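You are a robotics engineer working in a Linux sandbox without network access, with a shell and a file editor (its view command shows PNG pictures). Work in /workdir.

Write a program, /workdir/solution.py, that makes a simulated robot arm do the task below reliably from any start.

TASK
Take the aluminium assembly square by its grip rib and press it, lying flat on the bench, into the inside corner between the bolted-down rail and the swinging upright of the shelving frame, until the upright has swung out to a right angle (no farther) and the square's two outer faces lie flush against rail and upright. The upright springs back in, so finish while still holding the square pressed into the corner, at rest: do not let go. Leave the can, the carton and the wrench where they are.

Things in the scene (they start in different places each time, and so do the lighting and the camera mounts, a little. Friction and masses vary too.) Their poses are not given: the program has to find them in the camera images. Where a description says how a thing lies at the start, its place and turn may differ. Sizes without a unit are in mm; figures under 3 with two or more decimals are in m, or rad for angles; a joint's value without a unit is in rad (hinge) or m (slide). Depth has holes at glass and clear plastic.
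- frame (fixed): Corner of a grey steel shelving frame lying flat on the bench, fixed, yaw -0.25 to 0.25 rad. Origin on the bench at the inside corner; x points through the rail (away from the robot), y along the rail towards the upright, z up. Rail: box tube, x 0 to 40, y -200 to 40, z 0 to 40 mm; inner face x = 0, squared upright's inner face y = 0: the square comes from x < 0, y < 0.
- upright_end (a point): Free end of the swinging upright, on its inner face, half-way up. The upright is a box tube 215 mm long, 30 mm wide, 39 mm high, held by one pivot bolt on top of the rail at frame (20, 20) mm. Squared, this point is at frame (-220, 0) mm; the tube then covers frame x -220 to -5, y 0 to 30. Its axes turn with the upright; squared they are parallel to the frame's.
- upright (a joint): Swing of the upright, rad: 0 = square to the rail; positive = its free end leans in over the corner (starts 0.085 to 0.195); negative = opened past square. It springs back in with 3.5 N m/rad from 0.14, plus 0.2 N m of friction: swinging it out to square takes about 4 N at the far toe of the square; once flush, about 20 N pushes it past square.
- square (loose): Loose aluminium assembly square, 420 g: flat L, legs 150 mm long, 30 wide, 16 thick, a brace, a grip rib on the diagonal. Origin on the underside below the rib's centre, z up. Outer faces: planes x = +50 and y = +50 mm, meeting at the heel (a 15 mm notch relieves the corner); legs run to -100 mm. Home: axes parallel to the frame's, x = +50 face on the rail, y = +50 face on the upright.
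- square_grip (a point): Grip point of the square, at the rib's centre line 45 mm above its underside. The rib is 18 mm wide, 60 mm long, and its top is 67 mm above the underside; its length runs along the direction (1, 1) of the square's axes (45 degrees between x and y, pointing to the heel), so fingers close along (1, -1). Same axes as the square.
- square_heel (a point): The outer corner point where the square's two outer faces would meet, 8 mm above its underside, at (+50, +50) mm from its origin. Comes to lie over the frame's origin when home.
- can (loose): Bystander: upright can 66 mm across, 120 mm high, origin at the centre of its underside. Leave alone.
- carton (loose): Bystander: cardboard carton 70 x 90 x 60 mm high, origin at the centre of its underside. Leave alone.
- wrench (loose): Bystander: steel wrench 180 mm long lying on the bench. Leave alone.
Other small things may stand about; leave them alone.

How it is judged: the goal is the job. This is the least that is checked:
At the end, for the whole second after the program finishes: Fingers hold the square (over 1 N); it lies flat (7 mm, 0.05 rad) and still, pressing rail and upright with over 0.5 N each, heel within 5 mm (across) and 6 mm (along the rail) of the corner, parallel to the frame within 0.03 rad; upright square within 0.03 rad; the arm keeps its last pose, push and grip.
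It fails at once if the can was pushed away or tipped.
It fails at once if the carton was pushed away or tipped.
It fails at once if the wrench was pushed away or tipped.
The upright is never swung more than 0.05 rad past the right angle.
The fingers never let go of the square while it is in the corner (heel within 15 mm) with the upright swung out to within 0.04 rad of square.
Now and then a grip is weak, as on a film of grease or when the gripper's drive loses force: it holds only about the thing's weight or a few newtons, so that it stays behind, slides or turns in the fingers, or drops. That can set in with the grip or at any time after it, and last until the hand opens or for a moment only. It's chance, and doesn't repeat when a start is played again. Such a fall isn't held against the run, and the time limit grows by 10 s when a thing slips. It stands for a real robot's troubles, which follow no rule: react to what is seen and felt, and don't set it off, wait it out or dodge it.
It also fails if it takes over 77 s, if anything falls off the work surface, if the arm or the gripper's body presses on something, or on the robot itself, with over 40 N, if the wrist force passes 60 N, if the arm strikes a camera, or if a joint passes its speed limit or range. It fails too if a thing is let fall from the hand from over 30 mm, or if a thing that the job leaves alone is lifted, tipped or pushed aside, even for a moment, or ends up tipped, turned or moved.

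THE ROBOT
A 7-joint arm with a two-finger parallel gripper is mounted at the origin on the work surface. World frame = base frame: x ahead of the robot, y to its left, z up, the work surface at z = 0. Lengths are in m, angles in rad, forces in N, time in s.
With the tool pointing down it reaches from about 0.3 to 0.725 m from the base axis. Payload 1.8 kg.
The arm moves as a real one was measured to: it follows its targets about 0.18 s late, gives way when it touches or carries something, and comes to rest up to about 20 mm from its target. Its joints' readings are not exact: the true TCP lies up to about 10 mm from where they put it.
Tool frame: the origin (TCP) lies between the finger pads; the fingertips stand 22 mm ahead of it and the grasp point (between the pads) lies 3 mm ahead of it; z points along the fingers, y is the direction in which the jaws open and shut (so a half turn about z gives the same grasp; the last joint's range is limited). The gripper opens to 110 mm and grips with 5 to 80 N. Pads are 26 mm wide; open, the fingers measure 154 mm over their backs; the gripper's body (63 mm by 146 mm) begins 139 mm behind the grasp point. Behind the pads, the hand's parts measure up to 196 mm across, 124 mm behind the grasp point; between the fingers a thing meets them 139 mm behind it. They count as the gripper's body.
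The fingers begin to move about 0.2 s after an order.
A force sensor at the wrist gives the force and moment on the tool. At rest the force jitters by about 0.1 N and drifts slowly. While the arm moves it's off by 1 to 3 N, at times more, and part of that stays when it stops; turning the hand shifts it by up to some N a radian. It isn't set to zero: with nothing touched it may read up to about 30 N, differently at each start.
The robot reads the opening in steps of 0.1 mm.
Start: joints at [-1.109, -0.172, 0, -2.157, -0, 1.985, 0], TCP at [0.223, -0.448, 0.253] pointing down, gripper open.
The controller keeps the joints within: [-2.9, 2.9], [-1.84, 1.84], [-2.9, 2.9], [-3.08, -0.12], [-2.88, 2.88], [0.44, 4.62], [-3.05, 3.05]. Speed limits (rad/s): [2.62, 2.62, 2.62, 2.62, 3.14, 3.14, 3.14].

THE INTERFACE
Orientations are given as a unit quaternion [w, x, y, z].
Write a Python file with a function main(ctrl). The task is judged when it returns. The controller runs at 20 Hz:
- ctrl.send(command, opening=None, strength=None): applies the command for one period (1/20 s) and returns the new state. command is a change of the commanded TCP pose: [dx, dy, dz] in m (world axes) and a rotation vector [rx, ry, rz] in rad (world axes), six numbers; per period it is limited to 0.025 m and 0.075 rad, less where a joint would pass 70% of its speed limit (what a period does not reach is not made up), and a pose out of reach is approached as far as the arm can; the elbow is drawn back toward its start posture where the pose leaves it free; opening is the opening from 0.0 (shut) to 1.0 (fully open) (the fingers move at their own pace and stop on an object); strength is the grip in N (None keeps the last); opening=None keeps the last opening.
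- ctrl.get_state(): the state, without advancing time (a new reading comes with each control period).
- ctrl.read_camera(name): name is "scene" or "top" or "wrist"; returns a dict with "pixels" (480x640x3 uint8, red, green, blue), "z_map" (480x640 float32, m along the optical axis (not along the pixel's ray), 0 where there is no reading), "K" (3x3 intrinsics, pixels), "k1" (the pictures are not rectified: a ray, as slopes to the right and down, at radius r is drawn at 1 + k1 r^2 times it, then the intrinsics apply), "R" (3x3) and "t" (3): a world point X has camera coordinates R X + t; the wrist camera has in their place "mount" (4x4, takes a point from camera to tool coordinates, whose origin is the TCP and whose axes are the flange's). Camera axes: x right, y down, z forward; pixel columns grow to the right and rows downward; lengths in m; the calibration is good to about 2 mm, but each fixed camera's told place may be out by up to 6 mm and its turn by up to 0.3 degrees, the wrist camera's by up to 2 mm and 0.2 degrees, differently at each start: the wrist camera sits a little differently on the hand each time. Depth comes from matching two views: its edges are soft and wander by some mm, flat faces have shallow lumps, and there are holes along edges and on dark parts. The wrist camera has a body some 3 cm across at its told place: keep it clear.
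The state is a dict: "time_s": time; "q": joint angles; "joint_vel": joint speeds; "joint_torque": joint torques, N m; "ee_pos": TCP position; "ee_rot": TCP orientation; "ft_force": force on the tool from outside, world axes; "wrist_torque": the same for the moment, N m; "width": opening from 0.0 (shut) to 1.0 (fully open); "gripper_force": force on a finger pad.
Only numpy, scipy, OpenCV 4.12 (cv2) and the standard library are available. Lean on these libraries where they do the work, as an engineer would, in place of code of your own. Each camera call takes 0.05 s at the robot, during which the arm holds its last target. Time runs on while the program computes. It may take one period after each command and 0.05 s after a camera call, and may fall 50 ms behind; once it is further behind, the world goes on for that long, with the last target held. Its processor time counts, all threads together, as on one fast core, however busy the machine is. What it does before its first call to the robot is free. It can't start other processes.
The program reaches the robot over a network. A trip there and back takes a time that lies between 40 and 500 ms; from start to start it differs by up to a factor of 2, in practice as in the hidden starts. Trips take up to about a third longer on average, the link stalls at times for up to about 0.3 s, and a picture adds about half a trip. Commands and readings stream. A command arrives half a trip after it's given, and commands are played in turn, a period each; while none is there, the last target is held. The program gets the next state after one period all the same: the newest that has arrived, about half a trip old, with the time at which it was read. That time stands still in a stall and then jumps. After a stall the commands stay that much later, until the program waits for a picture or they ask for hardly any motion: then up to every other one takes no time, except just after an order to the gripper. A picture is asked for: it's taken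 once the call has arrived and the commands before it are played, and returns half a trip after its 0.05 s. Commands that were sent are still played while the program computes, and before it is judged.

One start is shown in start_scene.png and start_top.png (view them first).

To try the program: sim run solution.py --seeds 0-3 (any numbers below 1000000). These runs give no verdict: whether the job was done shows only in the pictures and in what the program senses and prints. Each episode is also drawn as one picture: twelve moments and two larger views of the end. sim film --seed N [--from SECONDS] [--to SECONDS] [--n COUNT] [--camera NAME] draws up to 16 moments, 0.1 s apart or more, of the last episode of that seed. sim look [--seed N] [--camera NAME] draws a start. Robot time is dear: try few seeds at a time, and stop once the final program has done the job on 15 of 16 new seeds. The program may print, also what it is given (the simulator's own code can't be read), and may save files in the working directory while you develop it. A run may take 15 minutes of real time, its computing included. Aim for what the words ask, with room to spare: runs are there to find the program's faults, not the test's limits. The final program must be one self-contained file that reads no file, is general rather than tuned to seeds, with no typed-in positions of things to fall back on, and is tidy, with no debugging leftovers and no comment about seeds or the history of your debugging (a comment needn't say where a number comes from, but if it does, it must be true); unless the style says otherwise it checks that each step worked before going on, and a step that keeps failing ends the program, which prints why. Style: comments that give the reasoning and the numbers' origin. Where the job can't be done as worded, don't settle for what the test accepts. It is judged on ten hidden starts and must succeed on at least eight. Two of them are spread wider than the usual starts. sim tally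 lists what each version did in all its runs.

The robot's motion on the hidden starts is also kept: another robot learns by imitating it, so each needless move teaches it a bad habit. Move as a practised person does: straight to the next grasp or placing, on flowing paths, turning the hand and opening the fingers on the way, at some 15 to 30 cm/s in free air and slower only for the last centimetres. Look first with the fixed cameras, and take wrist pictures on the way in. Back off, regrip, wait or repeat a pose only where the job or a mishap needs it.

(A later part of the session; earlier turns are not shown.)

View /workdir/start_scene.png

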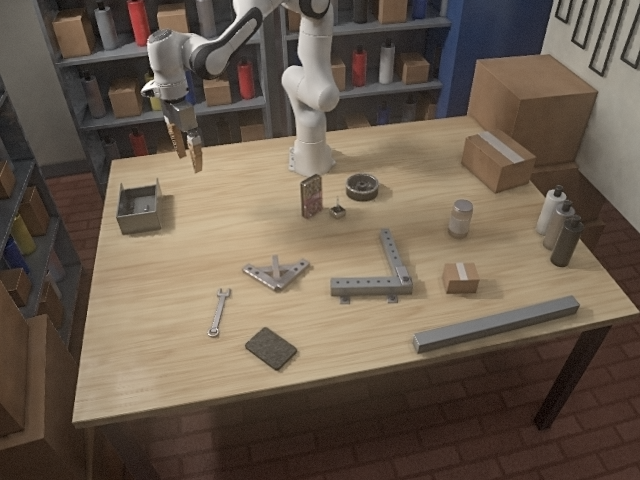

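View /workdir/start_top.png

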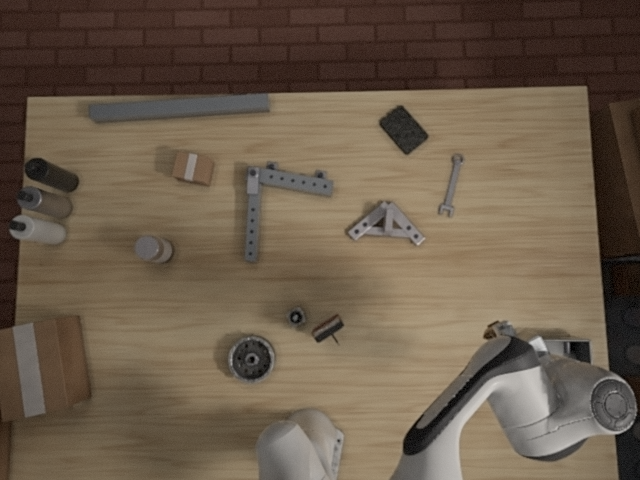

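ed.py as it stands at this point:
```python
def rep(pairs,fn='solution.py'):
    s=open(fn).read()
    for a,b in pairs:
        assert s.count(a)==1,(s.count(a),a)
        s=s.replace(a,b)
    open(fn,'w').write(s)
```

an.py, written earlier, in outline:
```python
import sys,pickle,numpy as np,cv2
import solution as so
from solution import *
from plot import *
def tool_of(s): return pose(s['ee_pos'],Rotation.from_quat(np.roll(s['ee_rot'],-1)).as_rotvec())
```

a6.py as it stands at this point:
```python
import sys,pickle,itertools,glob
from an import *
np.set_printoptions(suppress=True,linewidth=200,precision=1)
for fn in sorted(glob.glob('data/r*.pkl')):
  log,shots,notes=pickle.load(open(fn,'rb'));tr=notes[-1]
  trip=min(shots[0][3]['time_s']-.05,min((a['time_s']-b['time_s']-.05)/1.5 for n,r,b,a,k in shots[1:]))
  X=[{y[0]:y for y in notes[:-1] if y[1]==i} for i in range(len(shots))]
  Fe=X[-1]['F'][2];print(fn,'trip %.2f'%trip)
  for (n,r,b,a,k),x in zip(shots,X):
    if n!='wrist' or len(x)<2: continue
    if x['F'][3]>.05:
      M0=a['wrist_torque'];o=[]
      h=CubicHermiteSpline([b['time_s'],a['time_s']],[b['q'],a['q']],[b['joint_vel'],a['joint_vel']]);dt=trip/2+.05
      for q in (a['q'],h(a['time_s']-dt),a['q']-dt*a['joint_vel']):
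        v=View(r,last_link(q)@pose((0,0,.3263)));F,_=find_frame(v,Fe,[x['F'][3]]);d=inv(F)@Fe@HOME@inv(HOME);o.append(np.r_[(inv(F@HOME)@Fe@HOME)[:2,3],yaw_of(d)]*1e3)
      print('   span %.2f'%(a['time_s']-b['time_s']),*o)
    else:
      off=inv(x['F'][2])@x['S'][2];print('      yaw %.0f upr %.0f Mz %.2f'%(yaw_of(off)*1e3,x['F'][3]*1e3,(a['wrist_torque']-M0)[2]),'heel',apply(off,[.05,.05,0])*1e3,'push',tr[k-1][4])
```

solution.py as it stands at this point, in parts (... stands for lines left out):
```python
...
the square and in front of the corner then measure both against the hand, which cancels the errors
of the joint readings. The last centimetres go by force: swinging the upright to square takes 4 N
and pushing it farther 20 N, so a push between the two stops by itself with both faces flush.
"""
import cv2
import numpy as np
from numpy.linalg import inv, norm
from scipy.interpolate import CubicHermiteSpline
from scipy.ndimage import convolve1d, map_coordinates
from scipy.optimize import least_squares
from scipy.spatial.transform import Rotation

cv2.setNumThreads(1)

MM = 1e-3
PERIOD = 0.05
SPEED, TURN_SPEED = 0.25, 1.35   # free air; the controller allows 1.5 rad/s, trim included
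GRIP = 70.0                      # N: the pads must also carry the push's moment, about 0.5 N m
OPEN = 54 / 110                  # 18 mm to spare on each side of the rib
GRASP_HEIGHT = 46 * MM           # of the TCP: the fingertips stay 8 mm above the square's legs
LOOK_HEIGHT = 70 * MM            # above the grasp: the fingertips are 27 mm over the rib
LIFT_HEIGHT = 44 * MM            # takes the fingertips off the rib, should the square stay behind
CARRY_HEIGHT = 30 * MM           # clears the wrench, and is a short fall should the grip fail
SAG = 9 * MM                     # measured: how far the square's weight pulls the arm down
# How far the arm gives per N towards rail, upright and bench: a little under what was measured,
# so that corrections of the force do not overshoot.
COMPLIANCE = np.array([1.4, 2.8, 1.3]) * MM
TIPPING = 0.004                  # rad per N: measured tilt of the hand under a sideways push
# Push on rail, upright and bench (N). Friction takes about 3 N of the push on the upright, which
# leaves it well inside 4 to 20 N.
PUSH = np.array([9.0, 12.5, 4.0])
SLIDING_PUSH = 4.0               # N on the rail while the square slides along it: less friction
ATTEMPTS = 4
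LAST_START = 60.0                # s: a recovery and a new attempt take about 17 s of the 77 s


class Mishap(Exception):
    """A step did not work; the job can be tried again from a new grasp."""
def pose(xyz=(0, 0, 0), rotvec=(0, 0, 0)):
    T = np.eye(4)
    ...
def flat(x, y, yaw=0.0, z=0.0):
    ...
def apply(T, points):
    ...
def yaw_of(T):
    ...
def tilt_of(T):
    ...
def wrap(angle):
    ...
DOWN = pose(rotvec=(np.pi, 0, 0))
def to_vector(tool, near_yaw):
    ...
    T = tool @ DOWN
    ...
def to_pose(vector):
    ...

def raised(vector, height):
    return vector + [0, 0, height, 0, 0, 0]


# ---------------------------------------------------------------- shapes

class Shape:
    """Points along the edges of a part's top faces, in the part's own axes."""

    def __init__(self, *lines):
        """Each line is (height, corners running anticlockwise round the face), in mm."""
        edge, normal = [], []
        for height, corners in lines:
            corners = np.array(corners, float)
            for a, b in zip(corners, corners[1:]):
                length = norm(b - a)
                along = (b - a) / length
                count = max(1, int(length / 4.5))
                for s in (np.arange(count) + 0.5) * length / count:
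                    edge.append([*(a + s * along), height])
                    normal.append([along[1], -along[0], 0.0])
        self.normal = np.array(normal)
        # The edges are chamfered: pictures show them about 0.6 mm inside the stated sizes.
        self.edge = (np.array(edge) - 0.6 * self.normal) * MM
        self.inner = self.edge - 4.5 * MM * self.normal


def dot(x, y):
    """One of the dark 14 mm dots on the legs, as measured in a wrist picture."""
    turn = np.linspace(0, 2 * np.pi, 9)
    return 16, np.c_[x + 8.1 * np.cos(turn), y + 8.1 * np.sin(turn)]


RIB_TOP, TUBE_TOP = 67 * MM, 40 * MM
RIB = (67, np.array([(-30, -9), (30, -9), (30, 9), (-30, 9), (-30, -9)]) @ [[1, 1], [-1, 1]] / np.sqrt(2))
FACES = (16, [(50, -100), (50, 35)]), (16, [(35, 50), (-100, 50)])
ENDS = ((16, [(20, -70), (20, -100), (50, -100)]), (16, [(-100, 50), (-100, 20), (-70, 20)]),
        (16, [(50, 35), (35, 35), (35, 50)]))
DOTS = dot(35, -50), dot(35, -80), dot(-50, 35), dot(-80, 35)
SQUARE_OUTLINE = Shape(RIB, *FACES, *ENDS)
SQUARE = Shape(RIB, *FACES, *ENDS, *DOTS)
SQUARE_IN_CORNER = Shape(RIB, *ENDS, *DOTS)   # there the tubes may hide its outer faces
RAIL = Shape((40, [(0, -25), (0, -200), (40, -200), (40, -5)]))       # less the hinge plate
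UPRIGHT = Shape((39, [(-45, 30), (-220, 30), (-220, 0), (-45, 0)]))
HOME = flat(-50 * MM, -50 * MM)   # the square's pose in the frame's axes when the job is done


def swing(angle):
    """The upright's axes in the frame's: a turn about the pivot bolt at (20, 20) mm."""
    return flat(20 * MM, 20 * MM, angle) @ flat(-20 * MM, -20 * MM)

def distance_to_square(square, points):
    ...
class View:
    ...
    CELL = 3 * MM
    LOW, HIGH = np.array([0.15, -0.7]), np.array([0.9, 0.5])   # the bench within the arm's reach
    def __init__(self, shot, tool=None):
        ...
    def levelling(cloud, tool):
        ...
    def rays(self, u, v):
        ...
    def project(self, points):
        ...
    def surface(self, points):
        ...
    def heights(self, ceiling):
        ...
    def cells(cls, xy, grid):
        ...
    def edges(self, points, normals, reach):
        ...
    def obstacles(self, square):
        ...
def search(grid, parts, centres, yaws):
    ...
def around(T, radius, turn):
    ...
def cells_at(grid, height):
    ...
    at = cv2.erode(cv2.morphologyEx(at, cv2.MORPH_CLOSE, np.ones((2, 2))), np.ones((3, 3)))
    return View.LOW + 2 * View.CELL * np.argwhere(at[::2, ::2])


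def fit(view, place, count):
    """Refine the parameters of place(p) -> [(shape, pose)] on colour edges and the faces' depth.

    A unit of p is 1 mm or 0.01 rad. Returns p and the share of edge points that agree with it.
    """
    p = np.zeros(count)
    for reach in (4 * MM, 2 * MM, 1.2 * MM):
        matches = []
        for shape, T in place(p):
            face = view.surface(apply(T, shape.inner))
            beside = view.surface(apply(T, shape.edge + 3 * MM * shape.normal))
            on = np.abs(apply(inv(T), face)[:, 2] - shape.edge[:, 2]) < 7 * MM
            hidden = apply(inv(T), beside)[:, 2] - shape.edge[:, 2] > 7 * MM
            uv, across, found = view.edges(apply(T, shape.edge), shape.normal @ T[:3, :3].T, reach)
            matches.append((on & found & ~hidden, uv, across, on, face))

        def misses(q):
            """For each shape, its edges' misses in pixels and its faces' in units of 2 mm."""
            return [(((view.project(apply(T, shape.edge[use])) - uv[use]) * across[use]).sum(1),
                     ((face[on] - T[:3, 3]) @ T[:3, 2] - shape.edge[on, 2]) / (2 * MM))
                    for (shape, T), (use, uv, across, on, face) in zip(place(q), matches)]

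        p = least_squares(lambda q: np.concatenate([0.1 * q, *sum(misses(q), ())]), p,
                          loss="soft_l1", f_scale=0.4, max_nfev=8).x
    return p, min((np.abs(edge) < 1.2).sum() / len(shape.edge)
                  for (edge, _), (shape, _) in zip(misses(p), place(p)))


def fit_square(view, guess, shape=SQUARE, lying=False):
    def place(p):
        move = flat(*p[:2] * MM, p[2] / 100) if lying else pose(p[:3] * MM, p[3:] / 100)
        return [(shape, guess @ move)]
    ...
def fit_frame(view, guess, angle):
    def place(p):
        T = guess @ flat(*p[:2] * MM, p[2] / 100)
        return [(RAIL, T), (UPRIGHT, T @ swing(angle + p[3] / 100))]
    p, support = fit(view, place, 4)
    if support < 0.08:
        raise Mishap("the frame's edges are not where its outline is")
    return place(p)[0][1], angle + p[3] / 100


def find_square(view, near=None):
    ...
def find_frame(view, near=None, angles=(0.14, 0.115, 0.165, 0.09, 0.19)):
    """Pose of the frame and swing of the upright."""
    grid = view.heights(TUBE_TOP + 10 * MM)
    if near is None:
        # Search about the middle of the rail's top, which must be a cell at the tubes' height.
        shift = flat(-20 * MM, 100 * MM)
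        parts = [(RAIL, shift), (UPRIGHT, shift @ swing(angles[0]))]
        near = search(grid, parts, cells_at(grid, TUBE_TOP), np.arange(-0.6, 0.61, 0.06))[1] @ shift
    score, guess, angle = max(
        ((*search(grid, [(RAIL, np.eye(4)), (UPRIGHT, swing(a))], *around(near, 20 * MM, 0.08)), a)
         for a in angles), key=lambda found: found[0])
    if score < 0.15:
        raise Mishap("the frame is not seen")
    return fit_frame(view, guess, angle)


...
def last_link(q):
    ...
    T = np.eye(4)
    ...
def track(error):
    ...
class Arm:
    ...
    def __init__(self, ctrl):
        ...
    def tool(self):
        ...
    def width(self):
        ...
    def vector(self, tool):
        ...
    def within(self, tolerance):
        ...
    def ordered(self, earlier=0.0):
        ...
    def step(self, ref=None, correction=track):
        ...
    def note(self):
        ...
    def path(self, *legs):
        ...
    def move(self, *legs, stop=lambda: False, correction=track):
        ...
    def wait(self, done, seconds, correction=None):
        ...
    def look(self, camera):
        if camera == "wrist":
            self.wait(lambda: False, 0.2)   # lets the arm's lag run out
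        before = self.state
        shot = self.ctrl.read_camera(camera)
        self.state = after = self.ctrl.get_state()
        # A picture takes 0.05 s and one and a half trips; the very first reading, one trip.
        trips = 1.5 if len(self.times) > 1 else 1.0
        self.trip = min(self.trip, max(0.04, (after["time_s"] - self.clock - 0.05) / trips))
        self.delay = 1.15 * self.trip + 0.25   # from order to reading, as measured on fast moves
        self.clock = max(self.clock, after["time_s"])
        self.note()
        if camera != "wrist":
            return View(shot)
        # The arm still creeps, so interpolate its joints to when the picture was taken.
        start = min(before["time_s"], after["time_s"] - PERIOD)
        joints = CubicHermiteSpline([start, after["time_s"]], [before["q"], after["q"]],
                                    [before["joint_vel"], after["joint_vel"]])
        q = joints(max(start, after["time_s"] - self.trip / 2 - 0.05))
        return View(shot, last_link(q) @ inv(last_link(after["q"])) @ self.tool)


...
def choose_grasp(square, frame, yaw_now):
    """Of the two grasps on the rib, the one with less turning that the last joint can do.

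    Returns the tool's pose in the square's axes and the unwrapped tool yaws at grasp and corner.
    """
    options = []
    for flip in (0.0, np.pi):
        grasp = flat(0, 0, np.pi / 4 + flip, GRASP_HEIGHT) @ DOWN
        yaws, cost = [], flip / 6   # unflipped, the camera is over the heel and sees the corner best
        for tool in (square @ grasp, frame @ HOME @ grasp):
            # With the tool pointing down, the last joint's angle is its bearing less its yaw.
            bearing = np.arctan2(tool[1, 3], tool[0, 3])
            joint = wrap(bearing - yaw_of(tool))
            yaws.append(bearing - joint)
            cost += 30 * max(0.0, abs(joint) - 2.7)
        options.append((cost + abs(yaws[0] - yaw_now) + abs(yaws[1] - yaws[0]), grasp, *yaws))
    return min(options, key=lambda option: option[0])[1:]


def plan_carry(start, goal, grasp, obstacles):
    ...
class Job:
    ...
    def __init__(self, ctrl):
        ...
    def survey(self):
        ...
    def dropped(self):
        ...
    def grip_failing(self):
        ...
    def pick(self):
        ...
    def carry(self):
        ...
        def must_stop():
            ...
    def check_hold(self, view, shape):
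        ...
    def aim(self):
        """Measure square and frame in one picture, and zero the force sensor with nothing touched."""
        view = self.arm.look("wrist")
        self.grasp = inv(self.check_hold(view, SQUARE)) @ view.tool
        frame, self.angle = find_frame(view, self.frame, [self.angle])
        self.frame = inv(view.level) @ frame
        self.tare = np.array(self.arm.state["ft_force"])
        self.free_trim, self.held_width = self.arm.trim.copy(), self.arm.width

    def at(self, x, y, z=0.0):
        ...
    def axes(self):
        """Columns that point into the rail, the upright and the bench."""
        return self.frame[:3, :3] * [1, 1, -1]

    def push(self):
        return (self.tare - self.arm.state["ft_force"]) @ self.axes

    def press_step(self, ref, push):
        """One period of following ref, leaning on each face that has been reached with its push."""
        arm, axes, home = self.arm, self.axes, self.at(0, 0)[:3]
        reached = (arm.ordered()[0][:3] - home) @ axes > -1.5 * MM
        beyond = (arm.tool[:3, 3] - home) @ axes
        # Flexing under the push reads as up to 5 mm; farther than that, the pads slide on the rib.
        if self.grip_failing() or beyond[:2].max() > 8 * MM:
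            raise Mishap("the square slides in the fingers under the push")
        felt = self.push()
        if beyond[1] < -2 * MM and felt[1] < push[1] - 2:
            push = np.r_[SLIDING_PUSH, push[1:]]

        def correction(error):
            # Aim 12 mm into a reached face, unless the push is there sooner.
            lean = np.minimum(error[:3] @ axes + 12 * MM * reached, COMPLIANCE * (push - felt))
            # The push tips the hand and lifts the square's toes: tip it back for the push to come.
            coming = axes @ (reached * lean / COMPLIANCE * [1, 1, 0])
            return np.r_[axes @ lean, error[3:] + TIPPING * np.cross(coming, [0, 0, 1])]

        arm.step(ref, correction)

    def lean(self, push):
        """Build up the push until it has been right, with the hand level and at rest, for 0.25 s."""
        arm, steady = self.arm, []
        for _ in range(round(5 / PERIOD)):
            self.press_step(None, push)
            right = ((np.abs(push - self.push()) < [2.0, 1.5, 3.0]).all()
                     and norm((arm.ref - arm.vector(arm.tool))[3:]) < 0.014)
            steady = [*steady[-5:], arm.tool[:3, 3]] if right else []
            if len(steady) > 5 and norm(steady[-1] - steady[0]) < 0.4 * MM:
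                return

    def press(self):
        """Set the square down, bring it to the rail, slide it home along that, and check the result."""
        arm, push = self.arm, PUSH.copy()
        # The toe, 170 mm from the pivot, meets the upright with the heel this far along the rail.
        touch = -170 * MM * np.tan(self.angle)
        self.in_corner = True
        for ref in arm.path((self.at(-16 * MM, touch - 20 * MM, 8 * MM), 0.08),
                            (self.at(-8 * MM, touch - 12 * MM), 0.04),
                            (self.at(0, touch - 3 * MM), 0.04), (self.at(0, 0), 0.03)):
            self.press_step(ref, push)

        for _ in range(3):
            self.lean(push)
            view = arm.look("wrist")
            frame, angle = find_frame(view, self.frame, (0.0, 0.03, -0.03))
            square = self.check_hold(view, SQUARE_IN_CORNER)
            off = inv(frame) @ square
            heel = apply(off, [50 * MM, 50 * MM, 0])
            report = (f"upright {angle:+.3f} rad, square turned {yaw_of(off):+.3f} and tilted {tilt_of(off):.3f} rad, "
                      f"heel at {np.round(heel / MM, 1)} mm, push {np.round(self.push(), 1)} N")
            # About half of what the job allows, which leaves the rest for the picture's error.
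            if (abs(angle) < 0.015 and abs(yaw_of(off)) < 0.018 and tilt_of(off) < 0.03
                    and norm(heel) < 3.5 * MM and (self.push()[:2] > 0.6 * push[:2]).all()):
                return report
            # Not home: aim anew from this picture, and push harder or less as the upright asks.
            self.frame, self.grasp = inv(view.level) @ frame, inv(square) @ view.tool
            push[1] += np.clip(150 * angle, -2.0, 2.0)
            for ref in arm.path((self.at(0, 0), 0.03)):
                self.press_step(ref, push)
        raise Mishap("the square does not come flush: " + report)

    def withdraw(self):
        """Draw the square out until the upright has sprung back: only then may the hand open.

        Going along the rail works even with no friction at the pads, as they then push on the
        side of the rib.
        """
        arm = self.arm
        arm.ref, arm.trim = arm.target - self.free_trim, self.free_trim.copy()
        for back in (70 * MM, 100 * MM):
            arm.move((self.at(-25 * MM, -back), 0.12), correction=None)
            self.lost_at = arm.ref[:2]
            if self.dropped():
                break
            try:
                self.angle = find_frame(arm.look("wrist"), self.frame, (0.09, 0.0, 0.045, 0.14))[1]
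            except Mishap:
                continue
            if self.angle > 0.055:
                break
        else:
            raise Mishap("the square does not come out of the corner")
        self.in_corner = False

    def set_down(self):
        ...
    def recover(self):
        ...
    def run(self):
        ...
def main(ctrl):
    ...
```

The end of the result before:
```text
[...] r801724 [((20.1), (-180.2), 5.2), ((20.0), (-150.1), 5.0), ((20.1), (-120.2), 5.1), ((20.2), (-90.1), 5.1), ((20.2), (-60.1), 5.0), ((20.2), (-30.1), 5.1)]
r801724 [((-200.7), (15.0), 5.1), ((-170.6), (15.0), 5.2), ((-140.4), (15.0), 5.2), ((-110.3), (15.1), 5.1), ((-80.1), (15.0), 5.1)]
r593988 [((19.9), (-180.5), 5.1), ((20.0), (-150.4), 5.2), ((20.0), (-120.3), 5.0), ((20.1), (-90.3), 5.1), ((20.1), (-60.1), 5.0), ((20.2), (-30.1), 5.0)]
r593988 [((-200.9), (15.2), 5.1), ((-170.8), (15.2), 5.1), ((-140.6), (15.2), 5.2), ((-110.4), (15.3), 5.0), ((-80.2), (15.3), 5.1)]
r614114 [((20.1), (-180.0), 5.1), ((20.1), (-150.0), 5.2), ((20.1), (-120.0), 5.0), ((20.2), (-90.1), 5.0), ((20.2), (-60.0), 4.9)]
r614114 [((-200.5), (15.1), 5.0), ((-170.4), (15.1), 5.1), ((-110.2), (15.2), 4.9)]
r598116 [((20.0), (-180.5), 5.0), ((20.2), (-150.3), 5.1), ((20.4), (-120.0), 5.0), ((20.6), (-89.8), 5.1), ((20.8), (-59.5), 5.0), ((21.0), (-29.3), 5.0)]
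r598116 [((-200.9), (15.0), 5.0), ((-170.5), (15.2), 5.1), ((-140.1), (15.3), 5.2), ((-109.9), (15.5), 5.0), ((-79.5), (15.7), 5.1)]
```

```bash
cd /workdir; python3 - <<'E'
from ed import rep
s=open('solution.py').read()
def seg(a,b): i=s.index(a); return s[i:s.index(b,i)]
rep([
("from scipy.interpolate import CubicHermiteSpline\n",""),
(seg("def dot(x, y):","RIB_TOP,"),'''def dot(x, y, height, across):
    """A dark dot as an octagon. Places and sizes of the dots were measured in wrist pictures."""
    turn, radius = np.linspace(0, 2 * np.pi, 9), (across / 2 + CHAMFER) / np.cos(np.pi / 8)
    return height, np.c_[x + radius * np.cos(turn), y + radius * np.sin(turn)]


'''),
("""        # The edges are chamfered: pictures show them about 0.6 mm inside the stated sizes.
        self.edge = (np.array(edge) - 0.6 * self.normal) * MM""","        self.edge = (np.array(edge) - CHAMFER * self.normal) * MM"),
("class Shape:","CHAMFER = 0.6   # mm: pictures show the edges about this far inside the stated sizes\n\n\nclass Shape:"),
("DOTS = dot(35, -50), dot(35, -80), dot(-50, 35), dot(-80, 35)","DOTS = [dot(x, y, 16, 14) for x, y in ((35, -50), (35, -80), (-50, 35), (-80, 35))]"),
(seg("RAIL = Shape","HOME ="),'''RAIL_TOP = (40, [(0, -25), (0, -200), (40, -200), (40, -5)])   # both tubes less the hinge plate
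UPRIGHT_TOP = (39, [(-45, 30), (-220, 30), (-220, 0), (-45, 0)])
RAIL_OUTLINE, UPRIGHT_OUTLINE = Shape(RAIL_TOP), Shape(UPRIGHT_TOP)
RAIL = Shape(RAIL_TOP, *(dot(20, y, 40, 10) for y in range(-180, -29, 30)))
UPRIGHT = Shape(UPRIGHT_TOP, *(dot(x, 15, 39, 10) for x in range(-200, -79, 30)))
'''),
("parts = [(RAIL, shift), (UPRIGHT, shift","parts = [(RAIL_OUTLINE, shift), (UPRIGHT_OUTLINE, shift"),
(seg("    score, guess, angle = max(","    if score < 0.15"),'''    nearby = around(near, 20 * MM, 0.08)
    score, guess, angle = max(
        ((*search(grid, [(RAIL_OUTLINE, np.eye(4)), (UPRIGHT_OUTLINE, swing(a))], *nearby), a) for a in angles),
        key=lambda found: found[0])
'''),
("        before = self.state\n",""),
(seg("        # The arm still creeps, so","        return View(shot, last_link"),'''        # The arm still creeps, so take its joints back to when the picture was taken.
        q = np.array(after["q"]) - (self.trip / 2 + 0.05) * np.array(after["joint_vel"])
'''),
("flip / 6   # unflipped, the camera is over the heel and sees the corner best","flip / 3   # unflipped, the camera is over the heel and sees the corner best"),
("np.array([1.4, 2.8, 1.3])","np.array([1.25, 2.8, 1.0])"),
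("a little under what was measured","less than was measured"),
("PUSH = np.array([9.0, 12.5, 4.0])\n","""PUSH = np.array([9.0, 13.0, 4.0])
# With 9 N on it, the rail's face (100 mm to one side of the grip, 35 mm to the other) stays flush
# under a twist of -0.3 to 0.9 N m. A twist well inside that range seats it by feel.
TWIST = 0.2
"""),
('''        self.tare = np.array(self.arm.state["ft_force"])
''','''        self.tare, self.twist_tare = np.array(self.arm.state["ft_force"]), self.arm.state["wrist_torque"][2]
'''),
(seg("    def press_step","    def withdraw"),'''    def press_step(self, ref, push):
        """One period of following ref, leaning on each face that has been reached with its push.

        Returns False if the hand has gone so far beyond home that the pads may be sliding.
        """
        arm, axes, home = self.arm, self.axes, self.at(0, 0)[:3]
        if self.grip_failing():
            raise Mishap("the grip gives way under the push")
        reached = (arm.ordered()[0][:3] - home) @ axes > -1.5 * MM
        beyond = (arm.tool[:3, 3] - home) @ axes
        felt, twist = self.push(), self.twist_tare - arm.state["wrist_torque"][2]
        sliding = beyond[1] < -MM and felt[1] < push[1] - 2
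        if sliding:
            push = np.r_[SLIDING_PUSH, push[1:]]

        def correction(error):
            # Aim 14 mm into a reached face, unless the push is there sooner.
            lean = np.minimum(error[:3] @ axes + 14 * MM * reached, COMPLIANCE * (push - felt))
            # The push tips the hand and lifts the square's toes: tip it back for the push to come.
            coming = axes @ (reached * lean / COMPLIANCE * [1, 1, 0])
            turn = error[3:] + TIPPING * np.cross(coming, [0, 0, 1])
            if not sliding:   # turn by feel (0.04 rad per N m), at most 0.025 rad from what was seen
                turn[2] = np.clip(0.04 * (TWIST - twist), error[5] - 0.025, error[5] + 0.025)
            return np.r_[axes @ lean, turn]

        arm.step(ref, correction)
        return beyond[:2].max() < 9 * MM   # flexing under the push reads as up to 5 mm

    def seat(self, legs, push):
        """Follow the legs home and build up the push, until the hand rests level with it for 0.25 s."""
        arm, steady = self.arm, []
        for ref in arm.path(*legs):
            if not self.press_step(ref, push):
                return
        for _ in range(round(5 / PERIOD)):
            if not self.press_step(None, push):
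                return
            right = ((np.abs(push - self.push()) < [2.0, 1.5, 3.0]).all()
                     and norm((arm.ref - arm.vector(arm.tool))[3:5]) < 0.014)
            steady = [*steady[-5:], arm.tool[:3, 3]] if right else []
            if len(steady) > 5 and norm(steady[-1] - steady[0]) < 0.4 * MM:
                return

    def press(self):
        """Set the square down, bring it to the rail, slide it home along that, and check the result."""
        arm, push = self.arm, PUSH.copy()
        # The toe, 170 mm from the pivot, meets the upright with the heel this far along the rail.
        touch = -170 * MM * np.tan(self.angle)
        legs = [(self.at(-16 * MM, touch - 20 * MM, 8 * MM), 0.08), (self.at(-8 * MM, touch - 12 * MM), 0.04),
                (self.at(0, touch - 3 * MM), 0.04), (self.at(0, 0), 0.03)]
        self.in_corner = True
        for _ in range(3):
            self.seat(legs, push)
            view = arm.look("wrist")
            frame, angle = find_frame(view, self.frame, (0.0, 0.04, 0.1, -0.04))
            # Had it kept its place in the fingers, the square could not be inside the tubes.
            if apply(inv(frame) @ view.tool @ inv(self.grasp), HEEL)[:2].max() > 4 * MM:
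                raise Mishap("the square slides in the fingers under the push")
            square = self.check_hold(view, SQUARE_IN_CORNER)
            off = inv(frame) @ square
            heel = apply(off, HEEL)
            report = (f"upright {angle:+.3f} rad, square turned {yaw_of(off):+.3f} and tilted {tilt_of(off):.3f} rad, "
                      f"heel at {np.round(heel / MM, 1)} mm, push {np.round(self.push(), 1)} N")
            # Little over half of what the job allows, which leaves the rest for the picture's error.
            if (abs(angle) < 0.017 and abs(yaw_of(off)) < 0.017 and tilt_of(off) < 0.03
                    and norm(heel) < 3.5 * MM and (self.push()[:2] > 0.7 * push[:2]).all()):
                return report
            # Not home: aim anew from this picture, and push harder or less as the upright asks.
            self.frame, self.grasp = inv(view.level) @ frame, inv(square) @ view.tool
            push[1] += np.clip(100 * angle, -1.5, 1.5)
            legs = [(self.at(0, 0), 0.03)]
        raise Mishap("the square does not come flush: " + report)

'''),
("HOME = flat(","HEEL = np.array([50, 50, 0]) * MM\nHOME = flat("),
])
E
cat > a8.py <<'E'
import glob,pickle
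from an import *
np.set_printoptions(suppress=True,linewidth=200,precision=1)
for fn in sorted(glob.glob('data/r*.pkl')):
  log,shots,notes=pickle.load(open(fn,'rb'));print(fn,end=' ')
  X=[{y[0]:y for y in notes[:-1] if y[1]==i} for i in range(len(shots))]
  for (n,r,b,a,k),x in zip(shots,X):
    if len(x)<2: continue
    if n=='top': F,an_=find_frame(View(r));print('top %.0f %.0f'%(yaw_of(F)*1e3,an_*1e3),end=' | ');continue
    v=View(r,last_link(a['q']-.18*a['joint_vel'])@pose((0,0,.3263)));F,an_=find_frame(v,x['F'][2],[x['F'][3]])
    print('%.0f %.0f'%(yaw_of(F)*1e3,an_*1e3),end=' ')
    if an_<.05: S,_=fit_square(v,x['S'][2],SQUARE_IN_CORNER);o=inv(F)@S;print('sq %.0f'%(yaw_of(o)*1e3),apply(o,HEEL)*1e3,end='')
    print('|',end=' ')
  print()
E
python3 a8.py
```

```text
data/r466547.pkl top 232 110 | 254 116 | 253 -4 sq -22 [3.  0.1 1.7]| 
data/r509164.pkl top 117 188 | 150 165 | 164 -18 sq -14 [0.7 0.3 0.4]| 165 -18 sq -14 [0.7 0.3 0.4]| 165 -14 sq -2 [0.3 0.5 0.5]| 
data/r593988.pkl top 38 97 | 74 90 | 71 -17 sq -16 [ 0.8  0.1 -0.4]| 
data/r598116.pkl top -212 155 | -179 140 | -181 -10 sq -7 [-0.   0.4 -0.3]| 
data/r614114.pkl top -121 102 | -79 88 | -81 -10 sq -16 [ 1.   0.2 -0.2]| 
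data/r645243.pkl top -141 132 | -110 117 | -109 -10 sq -8 [ 0.2 -0.2 -0.8]| 
data/r801724.pkl top -215 166 | -172 147 | -177 -6 sq -8 [0.7 0.3 0.2]| 
data/r826082.pkl top -66 199 | -37 192 | -36 -4 sq -2 [-0.4 -0.2 -0.2]| -36 -16 sq -14 [0.1 0.2 0.1]| 
data/r888670.pkl top -189 153 | -163 146 | -151 100 | -153 -7 sq -6 [ 0.2  0.2 -0.2]| 
data/r932127.pkl top 137 187 | 169 179 | 171 -15 sq -7 [0.4 0.6 0.9]|
```

```bash
cd /workdir; python3 - <<'E'
from ed import rep
rep([
('''        def misses(q):
            """For each shape, its edges' misses in pixels and its faces' in units of 2 mm."""
            return [(((view.project(apply(T, shape.edge[use])) - uv[use]) * across[use]).sum(1),
                     ((face[on] - T[:3, 3]) @ T[:3, 2] - shape.edge[on, 2]) / (2 * MM))
                    for (shape, T), (use, uv, across, on, face) in zip(place(q), matches)]

        p = least_squares(lambda q: np.concatenate([0.1 * q, *sum(misses(q), ())]), p,
                          loss="soft_l1", f_scale=0.4, max_nfev=8).x
    return p, min((np.abs(edge) < 1.2).sum() / len(shape.edge)
                  for (edge, _), (shape, _) in zip(misses(p), place(p)))
''','''        def misses(q):
            """For each shape, its edges' misses in pixels and its faces' in units of 2 mm."""
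            return [(((view.project(apply(T, shape.edge[use])) - uv[use]) * across[use]).sum(1),
                     ((face[on] - T[:3, 3]) @ T[:3, 2] - shape.edge[on, 2] - q[-1] * MM) / (2 * MM))
                    for (shape, T), (use, uv, across, on, face) in zip(place(q), matches)]

        p = least_squares(lambda q: np.concatenate([0.1 * q, [0.5 * q[-1]], *sum(misses(q), ())]), p,
                          loss="soft_l1", f_scale=0.4, max_nfev=12).x
    return p, min((np.abs(edge) < 1.2).sum() / len(shape.edge)
                  for (edge, _), (shape, _) in zip(misses(p), place(p)))
'''),
("    p = np.zeros(count)\n","    p = np.zeros(count + 1)\n"),
("A unit of p is 1 mm or 0.01 rad. Returns p and the share of edge points that agree with it.","A unit of p is 1 mm or 0.01 rad. One more parameter takes up the depth's offset, which would\n    otherwise bend the angles. Returns p and the share of edge points that agree with it."),
("p[3:] / 100","p[3:6] / 100"),
("T = guess @ flat(*p[:2] * MM, p[2] / 100)\n","T = guess @ flat(*p[:2] * MM, p[2] / 100, p[4] * MM)\n"),
("fit(view, place, 4)","fit(view, place, 5)"),
])
s=open('a8.py').read().replace("print('%.0f %.0f'%(yaw_of(F)*1e3,an_*1e3),end=' ')","print('%.0f %.0f z%.1f'%(yaw_of(F)*1e3,an_*1e3,F[2,3]*1e3),end=' ')").replace("'top %.0f %.0f'%(yaw_of(F)*1e3,an_*1e3)","'top %.0f %.0f z%.1f'%(yaw_of(F)*1e3,an_*1e3,F[2,3]*1e3)")
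open('a8.py','w').write(s)
E
sed -i 's/c==4/c==5/' devtail.py; python3 a8.py
```

```text
data/r466547.pkl top 232 110 z-0.0 | 253 117 z0.2 | 252 -1 z0.5 sq -8 [ 0.9 -0.7 -1.6]| 
data/r509164.pkl top 116 190 z-0.5 | 149 166 z0.1 | 164 -17 z0.1 sq -14 [ 0.7  0.3 -0. ]| 163 -15 z0.3 sq -12 [ 0.6  0.3 -0.2]| 164 -12 z0.2 sq -1 [ 0.4  0.4 -0.1]| 
data/r593988.pkl top 38 97 z0.4 | 72 93 z0.8 | 68 -11 z1.0 sq -15 [ 0.6 -0.4 -1.4]| 
data/r598116.pkl top -211 153 z0.6 | -184 151 z2.4 | -183 -2 z2.2 sq -6 [ 0.2 -0.9 -2. ]| 
data/r614114.pkl top -121 103 z0.8 | -79 90 z0.3 | -83 -6 z0.6 sq -9 [ 0.  -0.5 -2.3]| 
data/r645243.pkl top -142 133 z0.3 | -115 128 z1.4 | -113 -1 z0.9 sq -4 [ 0.2 -0.5 -1.7]| 
data/r801724.pkl top -215 166 z0.2 | -172 148 z0.1 | -178 -3 z0.6 sq -8 [ 0.6  0.  -0.3]| 
data/r826082.pkl top -65 200 z0.9 | -41 202 z1.2 | -43 9 z1.4 sq 5 [-0.4 -0.6 -1.8]| -43 -2 z1.3 sq -7 [ 0.1 -0.2 -1.4]| 
data/r888670.pkl top -189 154 z-0.1 | -160 141 z-0.7 | -152 100 z0.1 | -154 -4 z0.3 sq -4 [ 0.2  0.2 -1. ]| 
data/r932127.pkl top 138 188 z1.3 | 163 190 z1.5 | 159 9 z2.5 sq 4 [ 0.2 -0.2 -1.5]|
```

```bash
cd /workdir; python3 - <<'E'
from ed import rep
rep([("and norm(heel) < 3.5 * MM and","and (np.abs(heel) < [3 * MM, 3 * MM, 4 * MM]).all() and")])
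rep([("'zmax","'Mz %.2f'%(job.twist_tare-arm.state['wrist_torque'][2]),'zmax")],'devtail.py')
E
cat solution.py rec.py devtail.py > dev.py; sim run dev.py --seeds 9-12
```

```text
seed 9: ran (17.26 s, 0.33 s of it while the program computed)
  peaks (forces smoothed over 0.04 s; joint_speed as a share of its limit): {'wrist_N': 15.33, 'joint_speed': 0.54}
  printed:
       sq 0.4 [ 548.8 -245.5    0.  1958.2    0. ] su 0.78 vs guess [  1.8   2.7   0.  -21.8   0. ]
       frame support 0.81   fr [671.5 166.2  -0.5 115.9   0. ] 0.190
       sq 3.4 [ 547.9 -259.6    0.  1983.3    0. ] su 0.85 vs guess [-1.7  1.6  0.  45.1  0. ]
       sq 8.7 [590.7  25.3  33.8 151.9   8.6] su 0.60 vs guess [ 0.   3.6 -0.9  0.7 10.6]
       frame support 0.20   fr [668.1 159.1   0.4 149.5   0. ] 0.167
       frame support 0.38   fr [671.4 163.9  -0.4 152.7   0. ] 0.004
       sq 15.7 [628.5 106.1   0.9 161.8  12.1] su 0.70 vs guess [-0.5 -0.4 -0.   1.5  9.3]
    Holding the square in the corner: upright +0.004 rad, square turned +0.009 and tilted 0.012 rad, heel at [-1.7 -0.2  0.5] mm, push [ 8.9 12.8  5.4] N trip 0.30 q7 2.39 Mz 0.00 zmax 0.092
    tag r509164
seed 10: ran (17.2 s, 0.6 s of it while the program computed)
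  peaks (forces smoothed over 0.04 s; joint_speed as a share of its limit): {'wrist_N': 16.56, 'joint_speed': 0.45}
  printed:
       sq 0.4 [ 373.3 -316.7    0.   410.     0. ] su 0.78 vs guess [ -1.9   2.3   0.  -10.    0. ]
       frame support 0.78   fr [ 638.   127.2   -0.1 -188.6    0. ] 0.154
       sq 3.0 [ 377.3 -326.7    0.   434.8    0. ] su 0.86 vs guess [-1.8  0.8  0.  24.8  0. ]
       sq 8.6 [ 538.4   28.8   28.1 -190.6   23.4] su 0.62 vs guess [ 4.6  0.6 -5.7  0.8 16.7]
       frame support 0.23   fr [ 642.9  126.4   -0.1 -154.4    0. ] 0.145
       frame support 0.43   fr [ 644.7  126.1    0.2 -152.4    0. ] 0.000
       sq 15.6 [ 587.8   84.2   -0.2 -149.7    9.1] su 0.70 vs guess [ 0.  -0.6  0.3 -3.6  6.6]
    Holding the square in the corner: upright +0.000 rad, square turned +0.003 and tilted 0.009 rad, heel at [ 0.   0.1 -1. ] mm, push [ 7.9 12.7  5.5] N trip 0.32 q7 2.72 Mz 0.12 zmax 0.093
    tag r888670
seed 11: ran (15.75 s, 0.47 s of it while the program computed)
  peaks (forces smoothed over 0.04 s; joint_speed as a share of its limit): {'wrist_N': 15.98, 'joint_speed': 0.48}
  printed:
       sq 0.2 [ 418.5 -251.5    0.  3082.     0. ] su 0.72 vs guess [ 5.6 -2.1  0.   2.   0. ]
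       frame support 0.74   fr [ 593.1  165.4    0.8 -235.4    0. ] 0.109
       sq 2.8 [ 429.1 -256.2    0.  3100.7    0. ] su 0.53 vs guess [ -0.6  -1.3   0.  -41.3   0. ]
       sq 9.1 [ 493.    83.5   28.3 -257.3   20.5] su 0.61 vs guess [-2.7 -0.  -0.7  1.5  2.7]
       frame support 0.89   fr [ 604.   165.3    0.8 -208.9    0. ] 0.106
       frame support 0.70   fr [ 605.7  164.3    0.5 -209.4    0. ] 0.001
       sq 14.3 [ 546.6  125.4   -0.3 -215.1    4.6] su 0.43 vs guess [ 0.1 -0.5 -0.3 -6.4  3.6]
    Holding the square in the corner: upright +0.001 rad, square turned -0.006 and tilted 0.005 rad, heel at [ 0.6 -0.6 -1. ] mm, push [ 7.8 12.7  5.7] N trip 0.18 q7 1.91 Mz 0.15 zmax 0.112
    tag r475612
seed 12: ran (14.37 s, 0.46 s of it while the program computed)
  peaks (forces smoothed over 0.04 s; joint_speed as a share of its limit): {'wrist_N': 15.2, 'joint_speed': 0.36}
  printed:
       sq 0.2 [ 476.  -184.     0.   243.1    0. ] su 0.69 vs guess [  1.9  -0.5   0.  -16.9   0. ]
       frame support 0.70   fr [ 688.3  105.7    0.1 -172.9    0. ] 0.137
       sq 3.2 [ 480.5 -196.7    0.   265.7    0. ] su 0.85 vs guess [-3.6  0.2  0.   2.6  0. ]
       sq 7.5 [ 593.5    7.8   27.5 -168.2   23.8] su 0.57 vs guess [ 2.2 -0.6 -1.  -1.1  5.4]
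       frame support 0.26   fr [ 691.3   99.     1.7 -144.3    0. ] 0.133
       frame support 0.45   fr [ 693.1   99.7    1.7 -141.8    0. ] 0.004
       sq 12.8 [ 636.7   56.7    0.5 -140.    13.1] su 0.64 vs guess [-0.4 -0.6 -0.1  1.3 11.8]
    Holding the square in the corner: upright +0.004 rad, square turned +0.002 and tilted 0.013 rad, heel at [ 0.1 -0.5 -2.1] mm, push [ 9.  12.6  5.2] N trip 0.16 q7 2.64 Mz 0.14 zmax 0.093
    tag r717116
seed 9 drawn, picture: /workdir/pics/film_24_9.png
seed 10 drawn, picture: /workdir/pics/film_24_10.png
seed 11 drawn, picture: /workdir/pics/film_24_11.png
seed 12 drawn, picture: /workdir/pics/film_24_12.png
4 run
```

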